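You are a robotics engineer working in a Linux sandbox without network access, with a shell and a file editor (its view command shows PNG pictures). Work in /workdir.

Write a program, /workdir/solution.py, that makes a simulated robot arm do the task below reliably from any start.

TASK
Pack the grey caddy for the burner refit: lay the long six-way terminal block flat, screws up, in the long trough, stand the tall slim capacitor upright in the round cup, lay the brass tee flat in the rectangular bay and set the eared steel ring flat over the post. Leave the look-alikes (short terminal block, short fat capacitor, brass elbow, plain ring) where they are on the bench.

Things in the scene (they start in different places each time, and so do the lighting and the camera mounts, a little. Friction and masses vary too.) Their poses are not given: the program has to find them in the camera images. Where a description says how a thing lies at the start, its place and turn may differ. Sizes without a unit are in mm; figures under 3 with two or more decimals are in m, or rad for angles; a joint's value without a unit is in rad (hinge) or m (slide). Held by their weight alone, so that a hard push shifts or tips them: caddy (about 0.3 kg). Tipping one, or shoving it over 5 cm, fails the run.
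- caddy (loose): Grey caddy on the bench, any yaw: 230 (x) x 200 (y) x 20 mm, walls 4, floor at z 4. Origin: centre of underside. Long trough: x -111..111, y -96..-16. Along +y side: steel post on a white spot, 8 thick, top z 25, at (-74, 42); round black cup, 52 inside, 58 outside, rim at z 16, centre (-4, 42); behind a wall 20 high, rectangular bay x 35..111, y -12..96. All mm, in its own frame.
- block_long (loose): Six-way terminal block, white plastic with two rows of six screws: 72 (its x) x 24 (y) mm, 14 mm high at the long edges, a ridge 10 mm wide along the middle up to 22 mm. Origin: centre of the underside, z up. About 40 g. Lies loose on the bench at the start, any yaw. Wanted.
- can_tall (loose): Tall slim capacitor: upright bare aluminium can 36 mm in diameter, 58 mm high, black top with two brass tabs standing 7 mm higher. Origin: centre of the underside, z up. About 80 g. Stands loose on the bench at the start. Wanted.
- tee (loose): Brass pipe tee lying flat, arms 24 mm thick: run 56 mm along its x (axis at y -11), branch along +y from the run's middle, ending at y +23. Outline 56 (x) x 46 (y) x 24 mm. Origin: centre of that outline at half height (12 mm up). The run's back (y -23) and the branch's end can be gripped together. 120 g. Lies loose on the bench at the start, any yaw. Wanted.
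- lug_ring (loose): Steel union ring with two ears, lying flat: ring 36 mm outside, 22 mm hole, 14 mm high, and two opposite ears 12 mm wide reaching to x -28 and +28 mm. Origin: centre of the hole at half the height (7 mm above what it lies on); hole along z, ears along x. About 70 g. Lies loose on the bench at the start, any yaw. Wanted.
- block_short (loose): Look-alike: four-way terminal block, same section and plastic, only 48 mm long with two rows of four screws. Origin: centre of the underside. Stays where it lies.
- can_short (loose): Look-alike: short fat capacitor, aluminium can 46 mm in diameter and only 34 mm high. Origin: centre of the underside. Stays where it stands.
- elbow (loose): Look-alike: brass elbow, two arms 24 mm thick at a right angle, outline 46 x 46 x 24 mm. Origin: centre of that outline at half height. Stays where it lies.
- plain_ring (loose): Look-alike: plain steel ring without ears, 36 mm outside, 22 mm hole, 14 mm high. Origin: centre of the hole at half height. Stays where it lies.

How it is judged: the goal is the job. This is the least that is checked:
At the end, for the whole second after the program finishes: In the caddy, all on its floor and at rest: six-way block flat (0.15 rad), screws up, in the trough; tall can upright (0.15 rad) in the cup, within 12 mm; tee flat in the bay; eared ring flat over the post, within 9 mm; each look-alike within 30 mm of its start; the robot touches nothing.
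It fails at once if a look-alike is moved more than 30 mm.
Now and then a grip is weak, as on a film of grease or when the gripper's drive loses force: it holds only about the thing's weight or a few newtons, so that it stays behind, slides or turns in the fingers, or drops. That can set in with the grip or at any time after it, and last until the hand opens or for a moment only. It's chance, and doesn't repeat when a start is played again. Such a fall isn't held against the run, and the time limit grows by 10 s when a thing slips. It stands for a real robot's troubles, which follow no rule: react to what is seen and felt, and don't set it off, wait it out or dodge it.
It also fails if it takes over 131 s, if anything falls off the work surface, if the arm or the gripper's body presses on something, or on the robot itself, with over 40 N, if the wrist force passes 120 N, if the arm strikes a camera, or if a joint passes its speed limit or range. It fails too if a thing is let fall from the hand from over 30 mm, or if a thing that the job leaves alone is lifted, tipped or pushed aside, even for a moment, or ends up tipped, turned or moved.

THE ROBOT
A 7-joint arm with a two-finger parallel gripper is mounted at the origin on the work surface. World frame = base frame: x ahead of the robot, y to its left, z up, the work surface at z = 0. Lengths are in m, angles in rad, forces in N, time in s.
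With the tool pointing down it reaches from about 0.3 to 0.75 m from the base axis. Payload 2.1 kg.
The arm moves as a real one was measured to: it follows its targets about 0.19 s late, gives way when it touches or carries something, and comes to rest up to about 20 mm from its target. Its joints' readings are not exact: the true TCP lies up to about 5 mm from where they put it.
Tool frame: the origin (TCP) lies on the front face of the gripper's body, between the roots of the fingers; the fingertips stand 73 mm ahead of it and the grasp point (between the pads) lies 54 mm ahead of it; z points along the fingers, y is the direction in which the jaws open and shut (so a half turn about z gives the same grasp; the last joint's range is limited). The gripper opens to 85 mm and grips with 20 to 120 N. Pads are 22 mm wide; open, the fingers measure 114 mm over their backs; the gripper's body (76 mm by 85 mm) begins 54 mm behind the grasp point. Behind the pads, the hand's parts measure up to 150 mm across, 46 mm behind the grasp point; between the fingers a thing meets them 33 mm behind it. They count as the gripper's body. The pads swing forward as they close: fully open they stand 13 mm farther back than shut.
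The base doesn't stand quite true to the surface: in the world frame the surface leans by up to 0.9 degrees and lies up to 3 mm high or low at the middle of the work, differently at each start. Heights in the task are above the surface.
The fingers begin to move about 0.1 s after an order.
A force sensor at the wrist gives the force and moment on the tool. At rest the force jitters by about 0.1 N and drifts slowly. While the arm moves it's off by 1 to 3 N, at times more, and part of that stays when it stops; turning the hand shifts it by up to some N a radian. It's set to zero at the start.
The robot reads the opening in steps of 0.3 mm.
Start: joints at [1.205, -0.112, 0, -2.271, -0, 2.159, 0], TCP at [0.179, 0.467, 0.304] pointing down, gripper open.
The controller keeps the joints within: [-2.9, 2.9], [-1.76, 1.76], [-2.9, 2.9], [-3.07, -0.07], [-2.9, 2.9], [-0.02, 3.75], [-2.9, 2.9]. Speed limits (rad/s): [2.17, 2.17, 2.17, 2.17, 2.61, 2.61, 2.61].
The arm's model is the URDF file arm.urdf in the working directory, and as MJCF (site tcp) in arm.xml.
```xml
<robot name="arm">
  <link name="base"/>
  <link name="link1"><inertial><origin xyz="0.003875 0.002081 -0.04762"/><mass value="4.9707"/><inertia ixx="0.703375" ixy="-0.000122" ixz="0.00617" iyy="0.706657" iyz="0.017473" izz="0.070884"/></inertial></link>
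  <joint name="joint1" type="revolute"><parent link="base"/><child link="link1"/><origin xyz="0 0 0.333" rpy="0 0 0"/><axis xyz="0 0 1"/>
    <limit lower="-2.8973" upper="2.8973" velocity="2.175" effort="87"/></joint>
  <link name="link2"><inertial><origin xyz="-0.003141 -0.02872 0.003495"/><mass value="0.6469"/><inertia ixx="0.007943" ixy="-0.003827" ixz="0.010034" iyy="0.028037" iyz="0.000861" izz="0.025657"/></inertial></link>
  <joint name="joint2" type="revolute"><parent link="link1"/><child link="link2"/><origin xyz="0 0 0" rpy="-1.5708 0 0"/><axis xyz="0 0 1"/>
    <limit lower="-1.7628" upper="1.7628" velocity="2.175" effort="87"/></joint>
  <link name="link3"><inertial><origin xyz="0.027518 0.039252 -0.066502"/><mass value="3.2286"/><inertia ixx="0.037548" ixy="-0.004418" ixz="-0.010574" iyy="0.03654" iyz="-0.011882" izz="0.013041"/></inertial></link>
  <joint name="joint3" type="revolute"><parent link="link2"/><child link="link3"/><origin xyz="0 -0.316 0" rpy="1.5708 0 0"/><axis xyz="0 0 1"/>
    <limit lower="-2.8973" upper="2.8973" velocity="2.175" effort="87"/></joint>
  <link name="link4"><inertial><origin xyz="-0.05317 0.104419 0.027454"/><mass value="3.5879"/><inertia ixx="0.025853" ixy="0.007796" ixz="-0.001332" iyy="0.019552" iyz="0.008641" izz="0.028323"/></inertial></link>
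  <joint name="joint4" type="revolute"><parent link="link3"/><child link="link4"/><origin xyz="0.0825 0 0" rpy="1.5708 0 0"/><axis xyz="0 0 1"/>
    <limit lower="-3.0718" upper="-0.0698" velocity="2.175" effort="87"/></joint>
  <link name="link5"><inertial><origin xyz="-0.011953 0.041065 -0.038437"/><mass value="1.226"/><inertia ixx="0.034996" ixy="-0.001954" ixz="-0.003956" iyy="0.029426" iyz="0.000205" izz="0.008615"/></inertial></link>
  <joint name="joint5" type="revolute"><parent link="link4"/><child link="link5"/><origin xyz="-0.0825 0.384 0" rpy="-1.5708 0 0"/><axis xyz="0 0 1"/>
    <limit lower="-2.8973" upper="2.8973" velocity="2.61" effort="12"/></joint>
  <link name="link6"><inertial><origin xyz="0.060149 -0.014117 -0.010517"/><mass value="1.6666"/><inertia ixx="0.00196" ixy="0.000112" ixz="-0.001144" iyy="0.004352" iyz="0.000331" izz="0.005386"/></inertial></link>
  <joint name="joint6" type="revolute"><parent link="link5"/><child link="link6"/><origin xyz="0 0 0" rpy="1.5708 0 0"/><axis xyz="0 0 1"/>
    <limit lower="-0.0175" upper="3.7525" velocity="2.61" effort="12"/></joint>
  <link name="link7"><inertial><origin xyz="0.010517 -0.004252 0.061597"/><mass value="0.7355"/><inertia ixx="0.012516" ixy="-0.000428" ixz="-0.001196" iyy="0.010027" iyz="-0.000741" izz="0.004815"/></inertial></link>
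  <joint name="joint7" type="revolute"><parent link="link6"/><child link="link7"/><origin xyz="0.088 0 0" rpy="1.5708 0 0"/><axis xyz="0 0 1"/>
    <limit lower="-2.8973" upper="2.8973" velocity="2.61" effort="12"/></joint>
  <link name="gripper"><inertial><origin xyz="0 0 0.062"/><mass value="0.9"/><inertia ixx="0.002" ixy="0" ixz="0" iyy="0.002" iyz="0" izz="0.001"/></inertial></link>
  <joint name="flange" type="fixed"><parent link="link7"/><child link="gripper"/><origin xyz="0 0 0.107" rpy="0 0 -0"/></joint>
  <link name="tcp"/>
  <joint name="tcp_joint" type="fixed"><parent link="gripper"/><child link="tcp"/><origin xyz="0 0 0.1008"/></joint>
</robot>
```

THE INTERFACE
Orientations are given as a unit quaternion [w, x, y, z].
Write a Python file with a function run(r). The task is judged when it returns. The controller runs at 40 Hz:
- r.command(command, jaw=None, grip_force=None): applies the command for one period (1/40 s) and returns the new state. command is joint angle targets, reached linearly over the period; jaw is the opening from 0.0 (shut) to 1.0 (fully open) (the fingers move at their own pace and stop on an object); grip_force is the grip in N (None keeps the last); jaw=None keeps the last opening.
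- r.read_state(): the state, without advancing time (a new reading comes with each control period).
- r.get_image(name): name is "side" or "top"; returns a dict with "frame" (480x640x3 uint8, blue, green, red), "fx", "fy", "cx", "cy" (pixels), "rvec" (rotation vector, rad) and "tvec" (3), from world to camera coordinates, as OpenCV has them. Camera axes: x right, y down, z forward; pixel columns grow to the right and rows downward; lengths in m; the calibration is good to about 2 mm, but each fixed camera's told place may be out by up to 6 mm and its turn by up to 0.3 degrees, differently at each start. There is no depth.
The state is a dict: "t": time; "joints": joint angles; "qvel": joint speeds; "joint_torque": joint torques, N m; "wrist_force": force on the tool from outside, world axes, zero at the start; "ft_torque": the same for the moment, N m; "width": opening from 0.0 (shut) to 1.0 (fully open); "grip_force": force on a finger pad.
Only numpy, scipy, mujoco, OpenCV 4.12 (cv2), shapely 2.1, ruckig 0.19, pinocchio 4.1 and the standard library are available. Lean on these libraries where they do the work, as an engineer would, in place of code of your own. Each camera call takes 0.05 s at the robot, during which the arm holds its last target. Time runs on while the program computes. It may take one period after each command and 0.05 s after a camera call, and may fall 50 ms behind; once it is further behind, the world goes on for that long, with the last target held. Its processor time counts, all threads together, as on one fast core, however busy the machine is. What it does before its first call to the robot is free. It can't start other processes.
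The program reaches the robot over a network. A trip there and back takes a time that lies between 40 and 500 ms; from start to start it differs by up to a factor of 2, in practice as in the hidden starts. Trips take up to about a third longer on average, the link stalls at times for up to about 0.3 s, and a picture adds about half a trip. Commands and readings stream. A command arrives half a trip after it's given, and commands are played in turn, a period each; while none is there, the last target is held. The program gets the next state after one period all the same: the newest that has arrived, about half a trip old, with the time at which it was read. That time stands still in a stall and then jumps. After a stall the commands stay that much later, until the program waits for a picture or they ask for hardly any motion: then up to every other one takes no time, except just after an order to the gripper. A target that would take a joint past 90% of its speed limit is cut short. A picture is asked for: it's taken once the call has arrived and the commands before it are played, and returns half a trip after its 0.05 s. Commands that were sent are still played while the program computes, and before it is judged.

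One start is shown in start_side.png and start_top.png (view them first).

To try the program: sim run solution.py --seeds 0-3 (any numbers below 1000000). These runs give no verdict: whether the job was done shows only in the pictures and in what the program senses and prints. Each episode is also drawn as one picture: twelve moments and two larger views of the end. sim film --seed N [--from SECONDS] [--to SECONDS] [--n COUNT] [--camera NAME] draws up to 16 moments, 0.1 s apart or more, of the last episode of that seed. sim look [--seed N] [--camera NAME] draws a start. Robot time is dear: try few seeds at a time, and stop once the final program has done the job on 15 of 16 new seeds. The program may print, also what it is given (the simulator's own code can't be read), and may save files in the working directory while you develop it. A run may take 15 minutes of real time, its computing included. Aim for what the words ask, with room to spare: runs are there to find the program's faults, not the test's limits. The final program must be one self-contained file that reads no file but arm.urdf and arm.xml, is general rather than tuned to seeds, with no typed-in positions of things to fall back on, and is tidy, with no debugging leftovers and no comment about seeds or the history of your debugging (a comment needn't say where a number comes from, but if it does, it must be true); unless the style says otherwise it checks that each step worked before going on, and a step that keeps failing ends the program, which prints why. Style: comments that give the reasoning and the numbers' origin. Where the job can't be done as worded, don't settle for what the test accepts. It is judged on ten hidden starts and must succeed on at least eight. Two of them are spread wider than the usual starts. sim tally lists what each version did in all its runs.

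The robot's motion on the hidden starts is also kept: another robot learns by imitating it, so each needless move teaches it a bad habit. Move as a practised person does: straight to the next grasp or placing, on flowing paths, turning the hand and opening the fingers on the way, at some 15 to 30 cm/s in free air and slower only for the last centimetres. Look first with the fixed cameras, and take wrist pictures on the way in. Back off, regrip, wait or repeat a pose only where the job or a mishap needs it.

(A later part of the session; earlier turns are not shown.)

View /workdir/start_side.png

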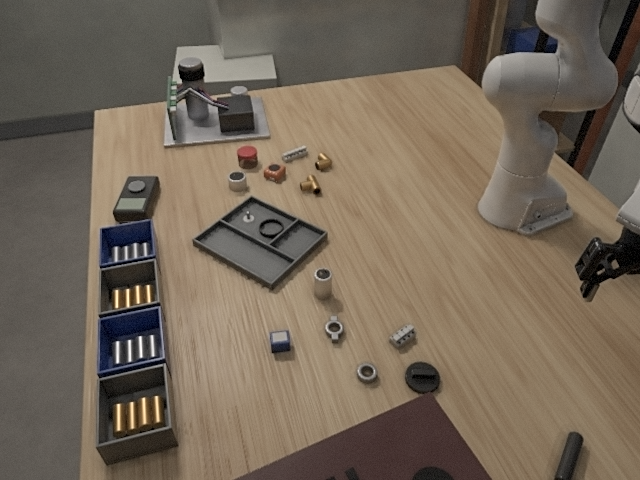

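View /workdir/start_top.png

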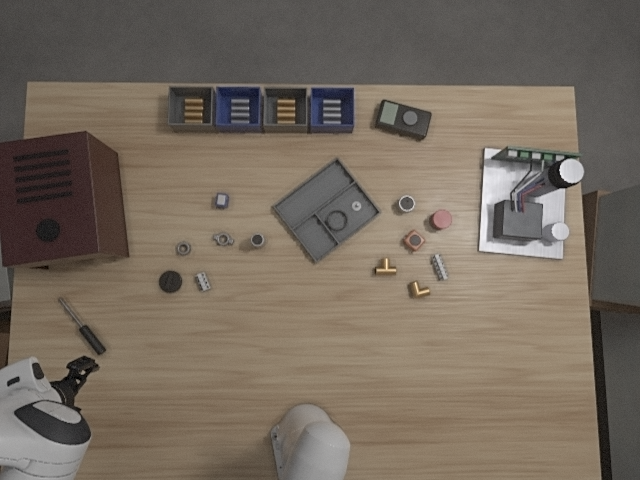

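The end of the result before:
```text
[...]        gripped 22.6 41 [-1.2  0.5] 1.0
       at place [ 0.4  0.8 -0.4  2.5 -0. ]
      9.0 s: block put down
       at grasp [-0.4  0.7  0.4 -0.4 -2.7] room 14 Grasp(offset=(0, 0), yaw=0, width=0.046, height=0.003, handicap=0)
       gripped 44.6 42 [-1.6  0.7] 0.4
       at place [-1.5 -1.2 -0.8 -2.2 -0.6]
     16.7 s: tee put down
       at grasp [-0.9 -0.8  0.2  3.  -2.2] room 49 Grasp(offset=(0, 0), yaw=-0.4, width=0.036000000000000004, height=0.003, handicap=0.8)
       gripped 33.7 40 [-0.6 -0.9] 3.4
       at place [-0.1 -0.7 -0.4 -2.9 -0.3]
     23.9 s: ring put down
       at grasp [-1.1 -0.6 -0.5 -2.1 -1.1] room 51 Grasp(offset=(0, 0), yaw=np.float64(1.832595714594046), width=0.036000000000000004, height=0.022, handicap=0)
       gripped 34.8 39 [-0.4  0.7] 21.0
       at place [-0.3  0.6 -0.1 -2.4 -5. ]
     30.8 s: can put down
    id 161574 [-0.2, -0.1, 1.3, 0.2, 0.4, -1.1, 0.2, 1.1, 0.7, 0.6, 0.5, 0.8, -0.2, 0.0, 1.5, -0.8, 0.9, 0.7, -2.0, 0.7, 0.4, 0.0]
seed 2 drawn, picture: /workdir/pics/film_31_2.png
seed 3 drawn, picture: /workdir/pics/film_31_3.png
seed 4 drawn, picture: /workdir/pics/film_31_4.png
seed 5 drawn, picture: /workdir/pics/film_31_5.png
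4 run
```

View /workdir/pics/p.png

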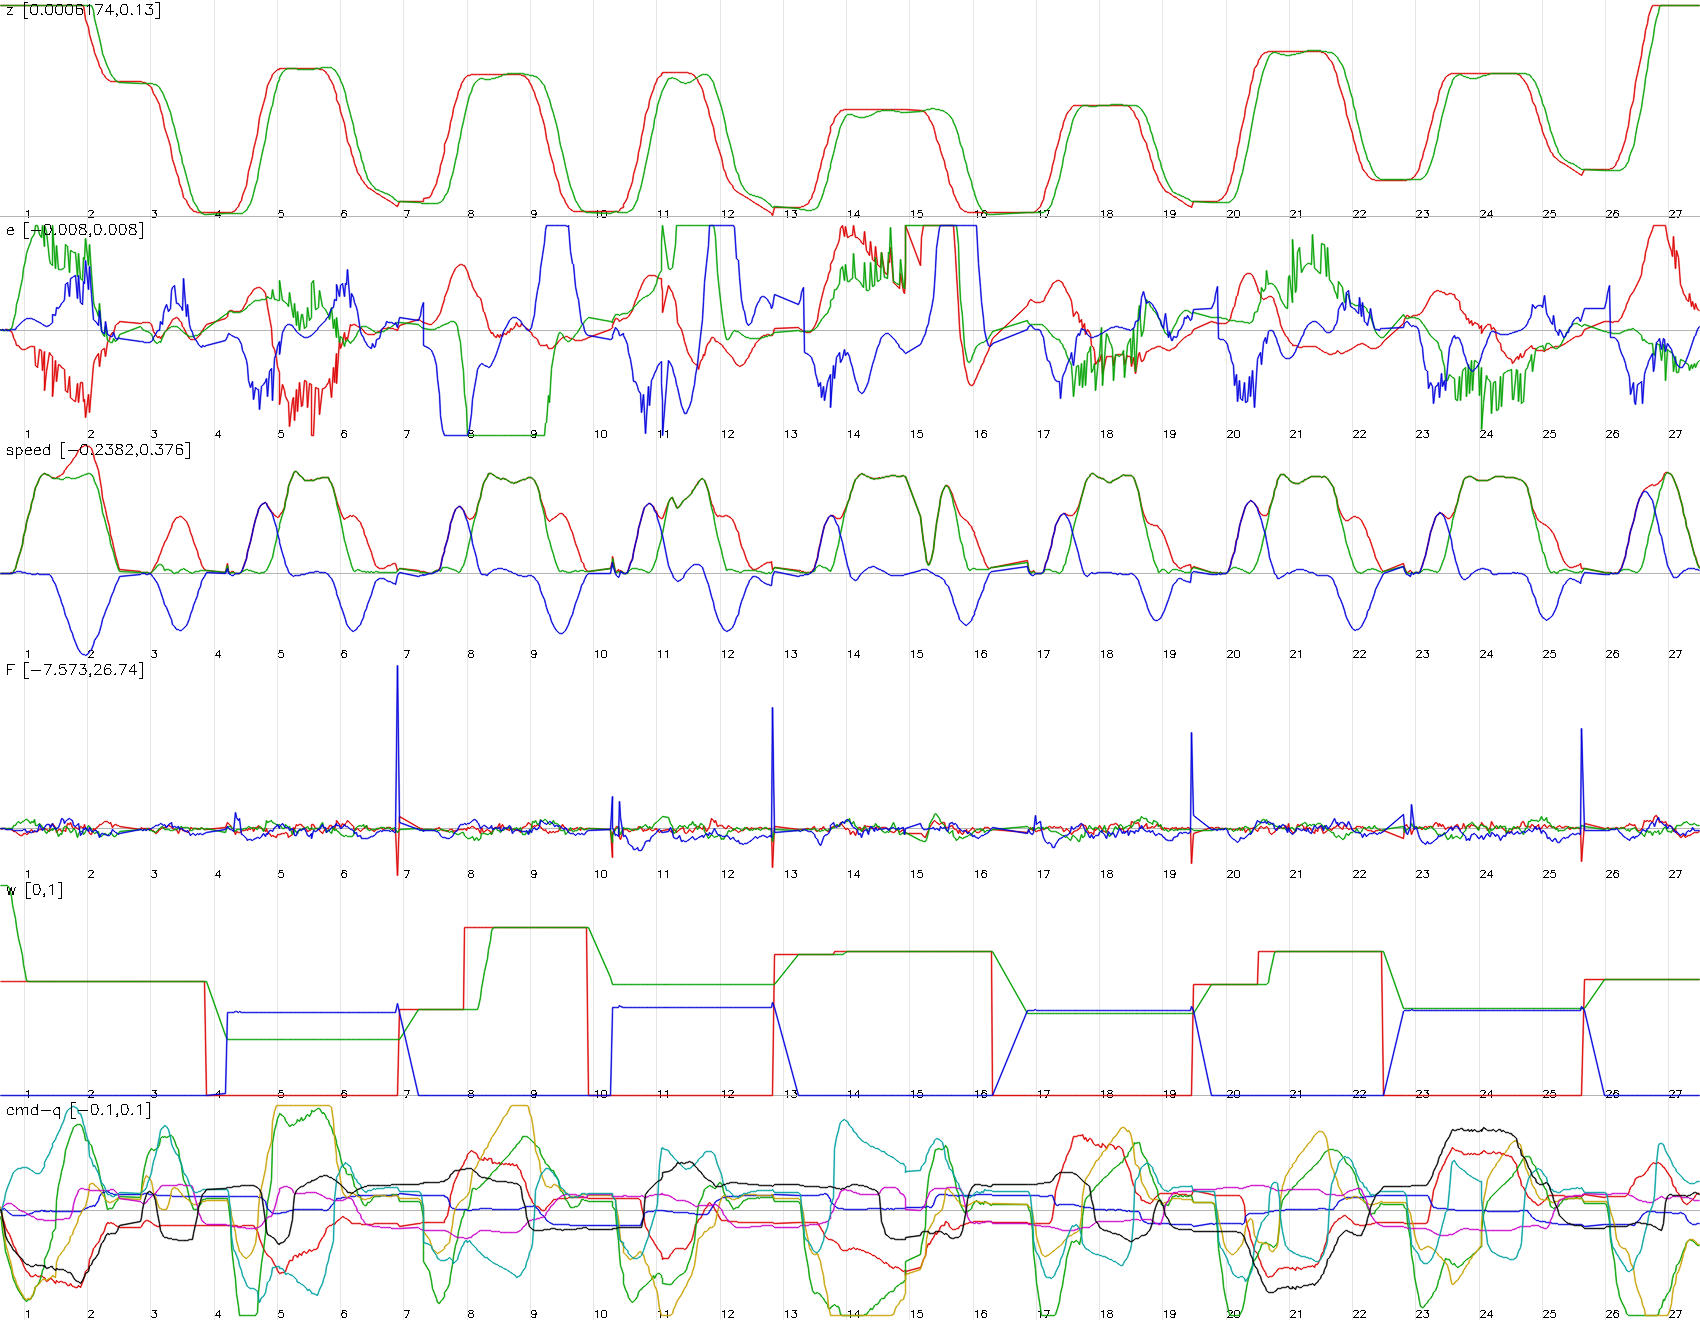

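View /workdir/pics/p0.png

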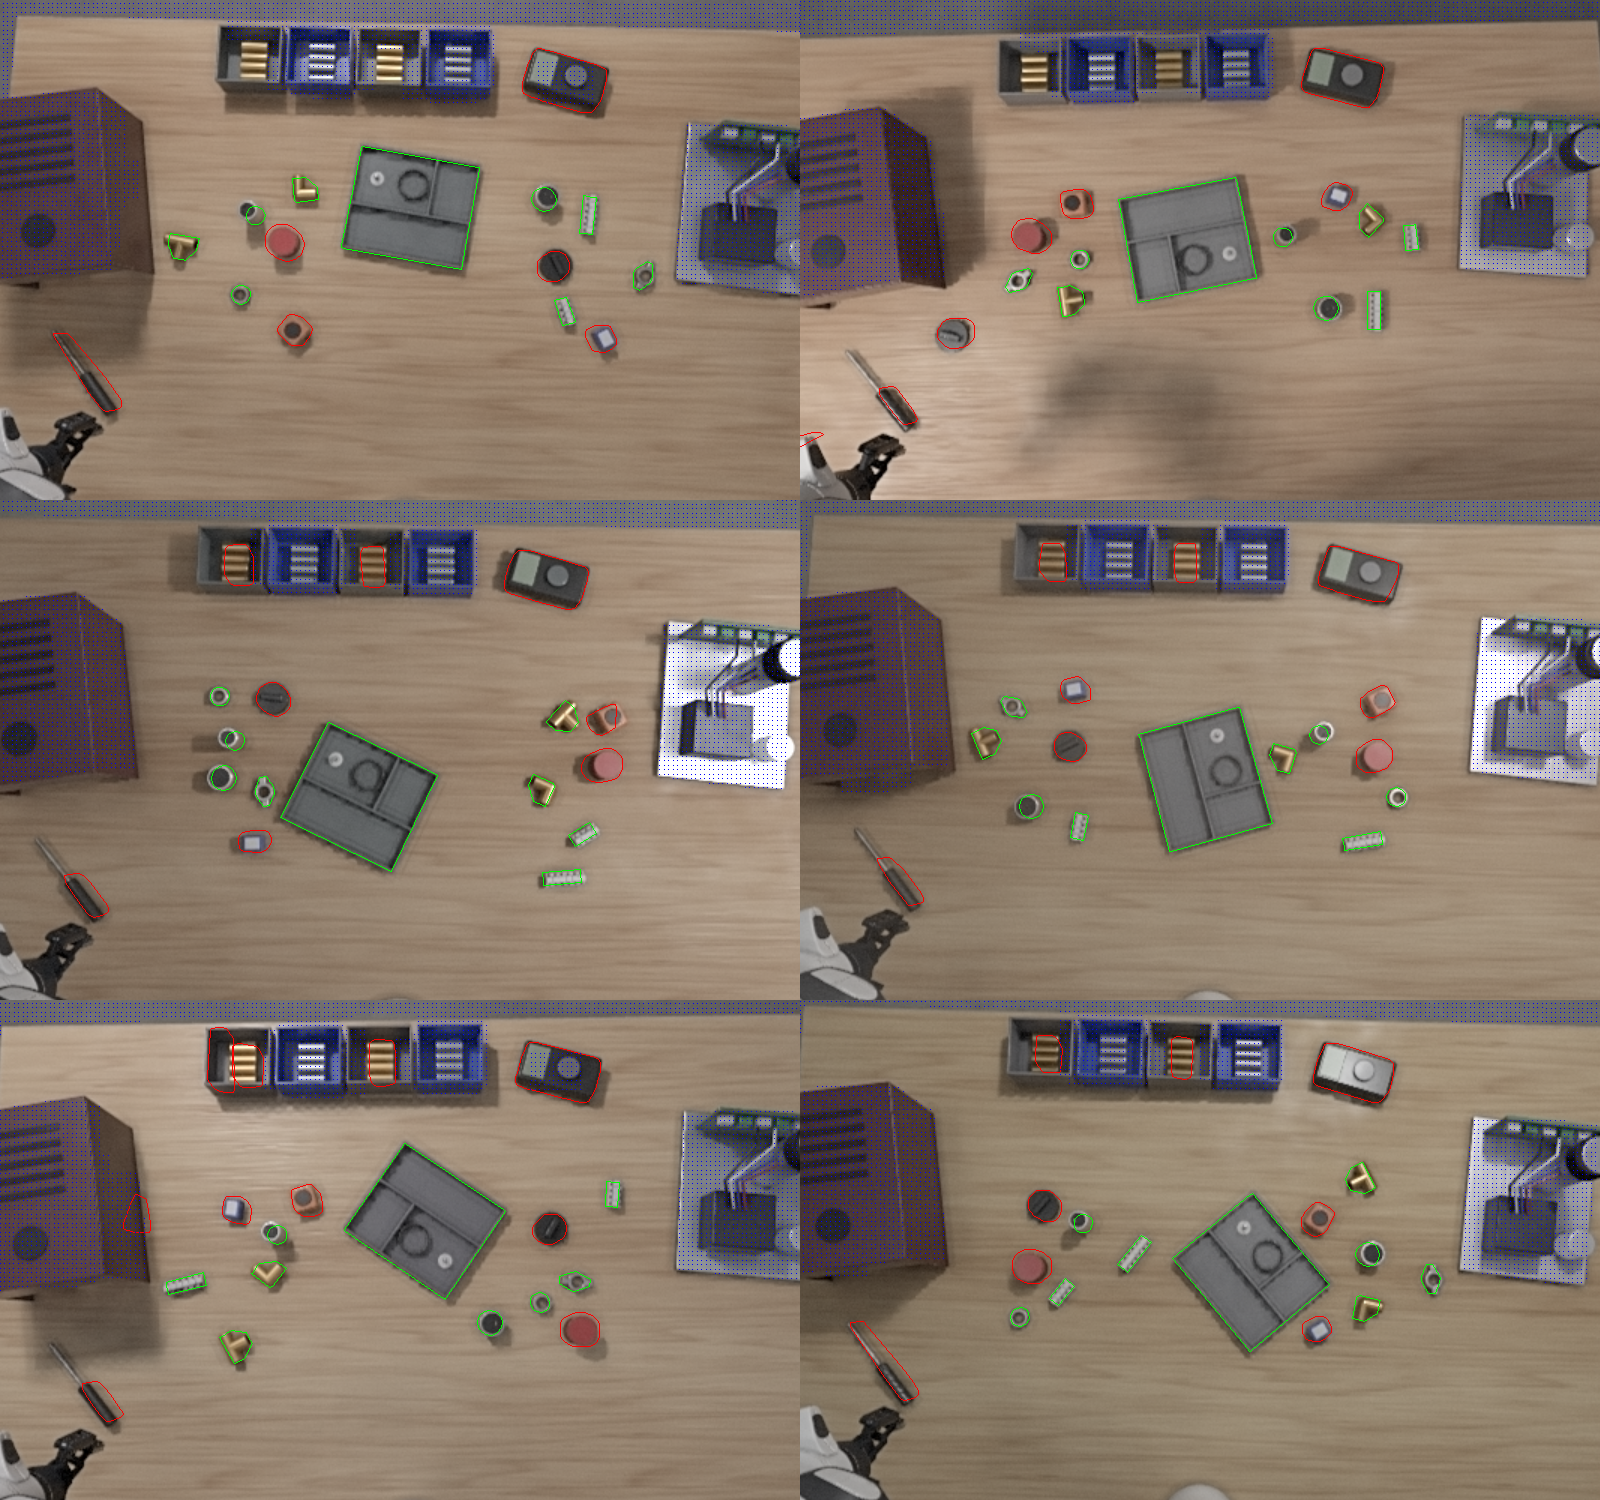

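```bash
cd /workdir; cat > dev/e1.py <<'E'
import sys;sys.path[:0]=['dev','.']
import pickle,cv2,numpy as np,solution as S
np.set_printoptions(precision=1,suppress=True,linewidth=190)
o=[]
for seed in sys.argv[1:]:
    d=pickle.load(open(f'data/r{seed}.pkl','rb'));C=S.Calibration({'top':d['pics'][0][1],'side':d['pics'][1][1]});C.errors=d['err']
    tops=[p for p in d['pics'] if p[0]=='top'];cam=C.camera('top')
    mk=lambda p:S.View(p[1]['frame'],cam,C.plane(),S.arm_mask(p[2]['joints'],cam))
    A,B=mk(tops[0]),mk(tops[-1]);c0=A.find_caddy();c=B.fit(S.CADDY,c0.pose);line=f'{seed} caddy {(c.pose-c0.pose)*1e3} {c.cost:.1f}'
    m=S.grown(A.silhouette(S.CADDY,c0.pose),9);dl=B.feat-A.feat
    sh=cv2.resize(S.spread_over(S.quarter(dl),np.abs(S.quarter(np.abs(dl[...,0]-np.median(dl[m][:,0]))))<.12),(640,480))
    B.back[m]=(A.feat+sh)[m];B.plane=B.plane+(.004,0,0)
    for n,h in S.HOME.items():
        p=c.pose[:2]+S.turned(h,c.pose[2]);f=min((B.fit(S.SHAPES[n],(*p,c.pose[2]+a)) for a in(0,np.pi,.4,-.4)),key=lambda f:f.cost)
        line+=f' | {n} {S.turned(f.pose[:2]-p,-c.pose[2])*1e3} {f.cost:.1f}'
    print(line)
    u,v=cam.project(np.r_[c.pose[:2],0]).astype(int);w=np.s_[v-60:v+60,u-60:u+60]
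    im=tops[-1][1]['frame'].copy();im[B.seen==0,2]//=2
    sd=[p for p in d['pics'] if p[0]=='side'][-1][1]['frame'];u,v=C.camera('side').project(np.r_[c.pose[:2],0]).astype(int)
    o.append(np.hstack([im[w],cv2.cvtColor(np.clip(128+150*(B.feat-B.back)[w][...,0],0,255).astype(np.uint8),8),sd[v-60:v+60,u-80:u+80]]))
o+=[o[0]*0]*(len(o)%2)
cv2.imwrite('pics/p.png',cv2.resize(np.vstack([np.hstack(o[i:i+2]) for i in range(0,len(o),2)]),None,fx=2.4,fy=2.4,interpolation=2))
E
python dev/e1.py 0 1 2 3 4 5
cat > dev/ba.py <<'E'
import sys;sys.path[:0]=['dev','.']
import pickle,cv2,numpy as np,solution as S
np.set_printoptions(precision=2,suppress=True,linewidth=190)
# shared parameters: cap offset in link 6 frame (3), gripper z offset; marginalise each run's errors
class F:
    def __init__(s,d):s.p=list(d['pics']);s.st=s.p[0][2]
    def read_state(s):return s.st
    def get_image(s,n):p=s.p.pop(0);s.st=p[2];return p[1]
H=np.diag(1/np.array([.005,.02,.005,.003])**2);g=np.zeros(4);RR={'top':[],'side':[]};ZZ=[]
for seed in sys.argv[1:]:
    d=pickle.load(open(f'data/r{seed}.pkl','rb'));j=S.Job(F(d));C=j.calibration;x0,P0=C.errors.copy(),C.covariance.copy();C.errors=d['err'];M=[]
    for n,shot,st,i in d['pics'][2:-2]:
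        q=st['joints'];w=d['log'][i-1][4]['width']*.085
        a=(S.CAP,S.CAP_CENTRE,(70,140)) if n=='top' else (S.hand_shape(w),S.PAD_ROOT,(45,115))
        px=S.find_dark_outline(shot['frame'],C.camera(n),a[0],C.tool(q),a[1],a[2],12)
        if px is None: print('miss',seed,n,round(st['t'],1));continue
        M.append((n,q,px,a[1]))
    def res(z):
        o=[]
        for n,q,px,pt in M:
            T=C.tool(q,z[:22]);p=T.act(pt)+(S.DATA.oMi[6].rotation@z[22:25] if n=='top' else T.rotation[:,2]*z[25])
            o.append((C.camera(n,z[:22]).project(p)-px)/(.25 if n=='top' else .5))
        return np.ravel(o)
    z=np.r_[x0,np.zeros(4)];r=res(z);J=np.array([(res(z+e*1e-5)-r)/1e-5 for e in np.eye(26)]).T
    W=np.linalg.inv(J[:,:22]@P0@J[:,:22].T+np.eye(len(r)));H+=J[:,22:].T@W@J[:,22:];g+=J[:,22:].T@W@r;ZZ.append((W,r,J,M))
y=-np.linalg.solve(H,g);print(y*1e3,np.sqrt(np.diag(np.linalg.inv(H)))*1e3)
for W,r,J,M in ZZ:
    e=(W@(r+J[:,22:]@y)).reshape(-1,2)
    for m,a in zip(M,e):RR[m[0]].append(a*(.25 if m[0]=='top' else .5))
for k,v in RR.items():print(k,len(v),np.std(v,0),np.abs(v).max(0))
E
python dev/ba.py 0 1 2 3 4 5
```

View /workdir/pics/p.png

```text
0 caddy [ 0.1 -0.  -0.2] -2.9 | block [-1.8  0.3] -1.3 | tee [-0.2  1.5] -3.1 | ring [-2.3  0.3] 0.3 | can [-3.1 -0.4] -0.9
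1 caddy [ 1.1 -0.6  0.6] -2.8 | block [-2.9 -6. ] -1.4 | tee [ 3.1 -4.4] -3.1 | ring [ 3.9 -3.9] 0.6 | can [-1.8 -4.5] -0.7
2 caddy [ 0.1 -0.1 -0.1] -2.6 | block [ 0.9 -0.9] -1.0 | tee [-3.6  1.3] -3.0 | ring [-3.8 -4.3] -0.1 | can [-2.4 -0.8] -0.8
3 caddy [-0.1 -0.2  0.2] -2.5 | block [2.6 3. ] -1.6 | tee [2.9 2.9] -2.9 | ring [2.7 2.3] -0.0 | can [-0.1  2.3] -0.9
4 caddy [0.3 0.2 1.1] -2.9 | block [-2.9 -2.5] -1.8 | tee [-1.7 -0.2] -3.4 | ring [-0.4 -2.7] 0.7 | can [-0.4 -1.3] -0.7
5 caddy [-0.   0.1 -0.4] -2.5 | block [-0.8  3.8] -1.5 | tee [1.4 3.5] -3.0 | ring [-2.2  3.6] 0.5 | can [-3.4  3.6] -0.5
miss 0 top 3.1
miss 0 side 4.2
miss 0 side 7.7
miss 0 side 20.6
miss 1 side 7.5
miss 1 side 19.6
miss 2 side 7.3
miss 2 side 14.2
miss 2 side 20.4
miss 2 side 27.0
miss 3 side 7.1
miss 3 side 10.1
miss 3 side 13.1
miss 3 side 19.6
miss 3 side 25.8
miss 4 side 7.3
miss 4 side 20.2
miss 4 side 26.0
miss 5 side 8.9
miss 5 side 12.5
miss 5 side 23.7
miss 5 side 30.7
[-1.12 -4.35  2.12 -1.8 ] [0.53 1.39 0.41 0.96]
top 53 [0.17 0.23] [0.74 0.78]
side 33 [0.29 0.51] [0.68 1.16]
```

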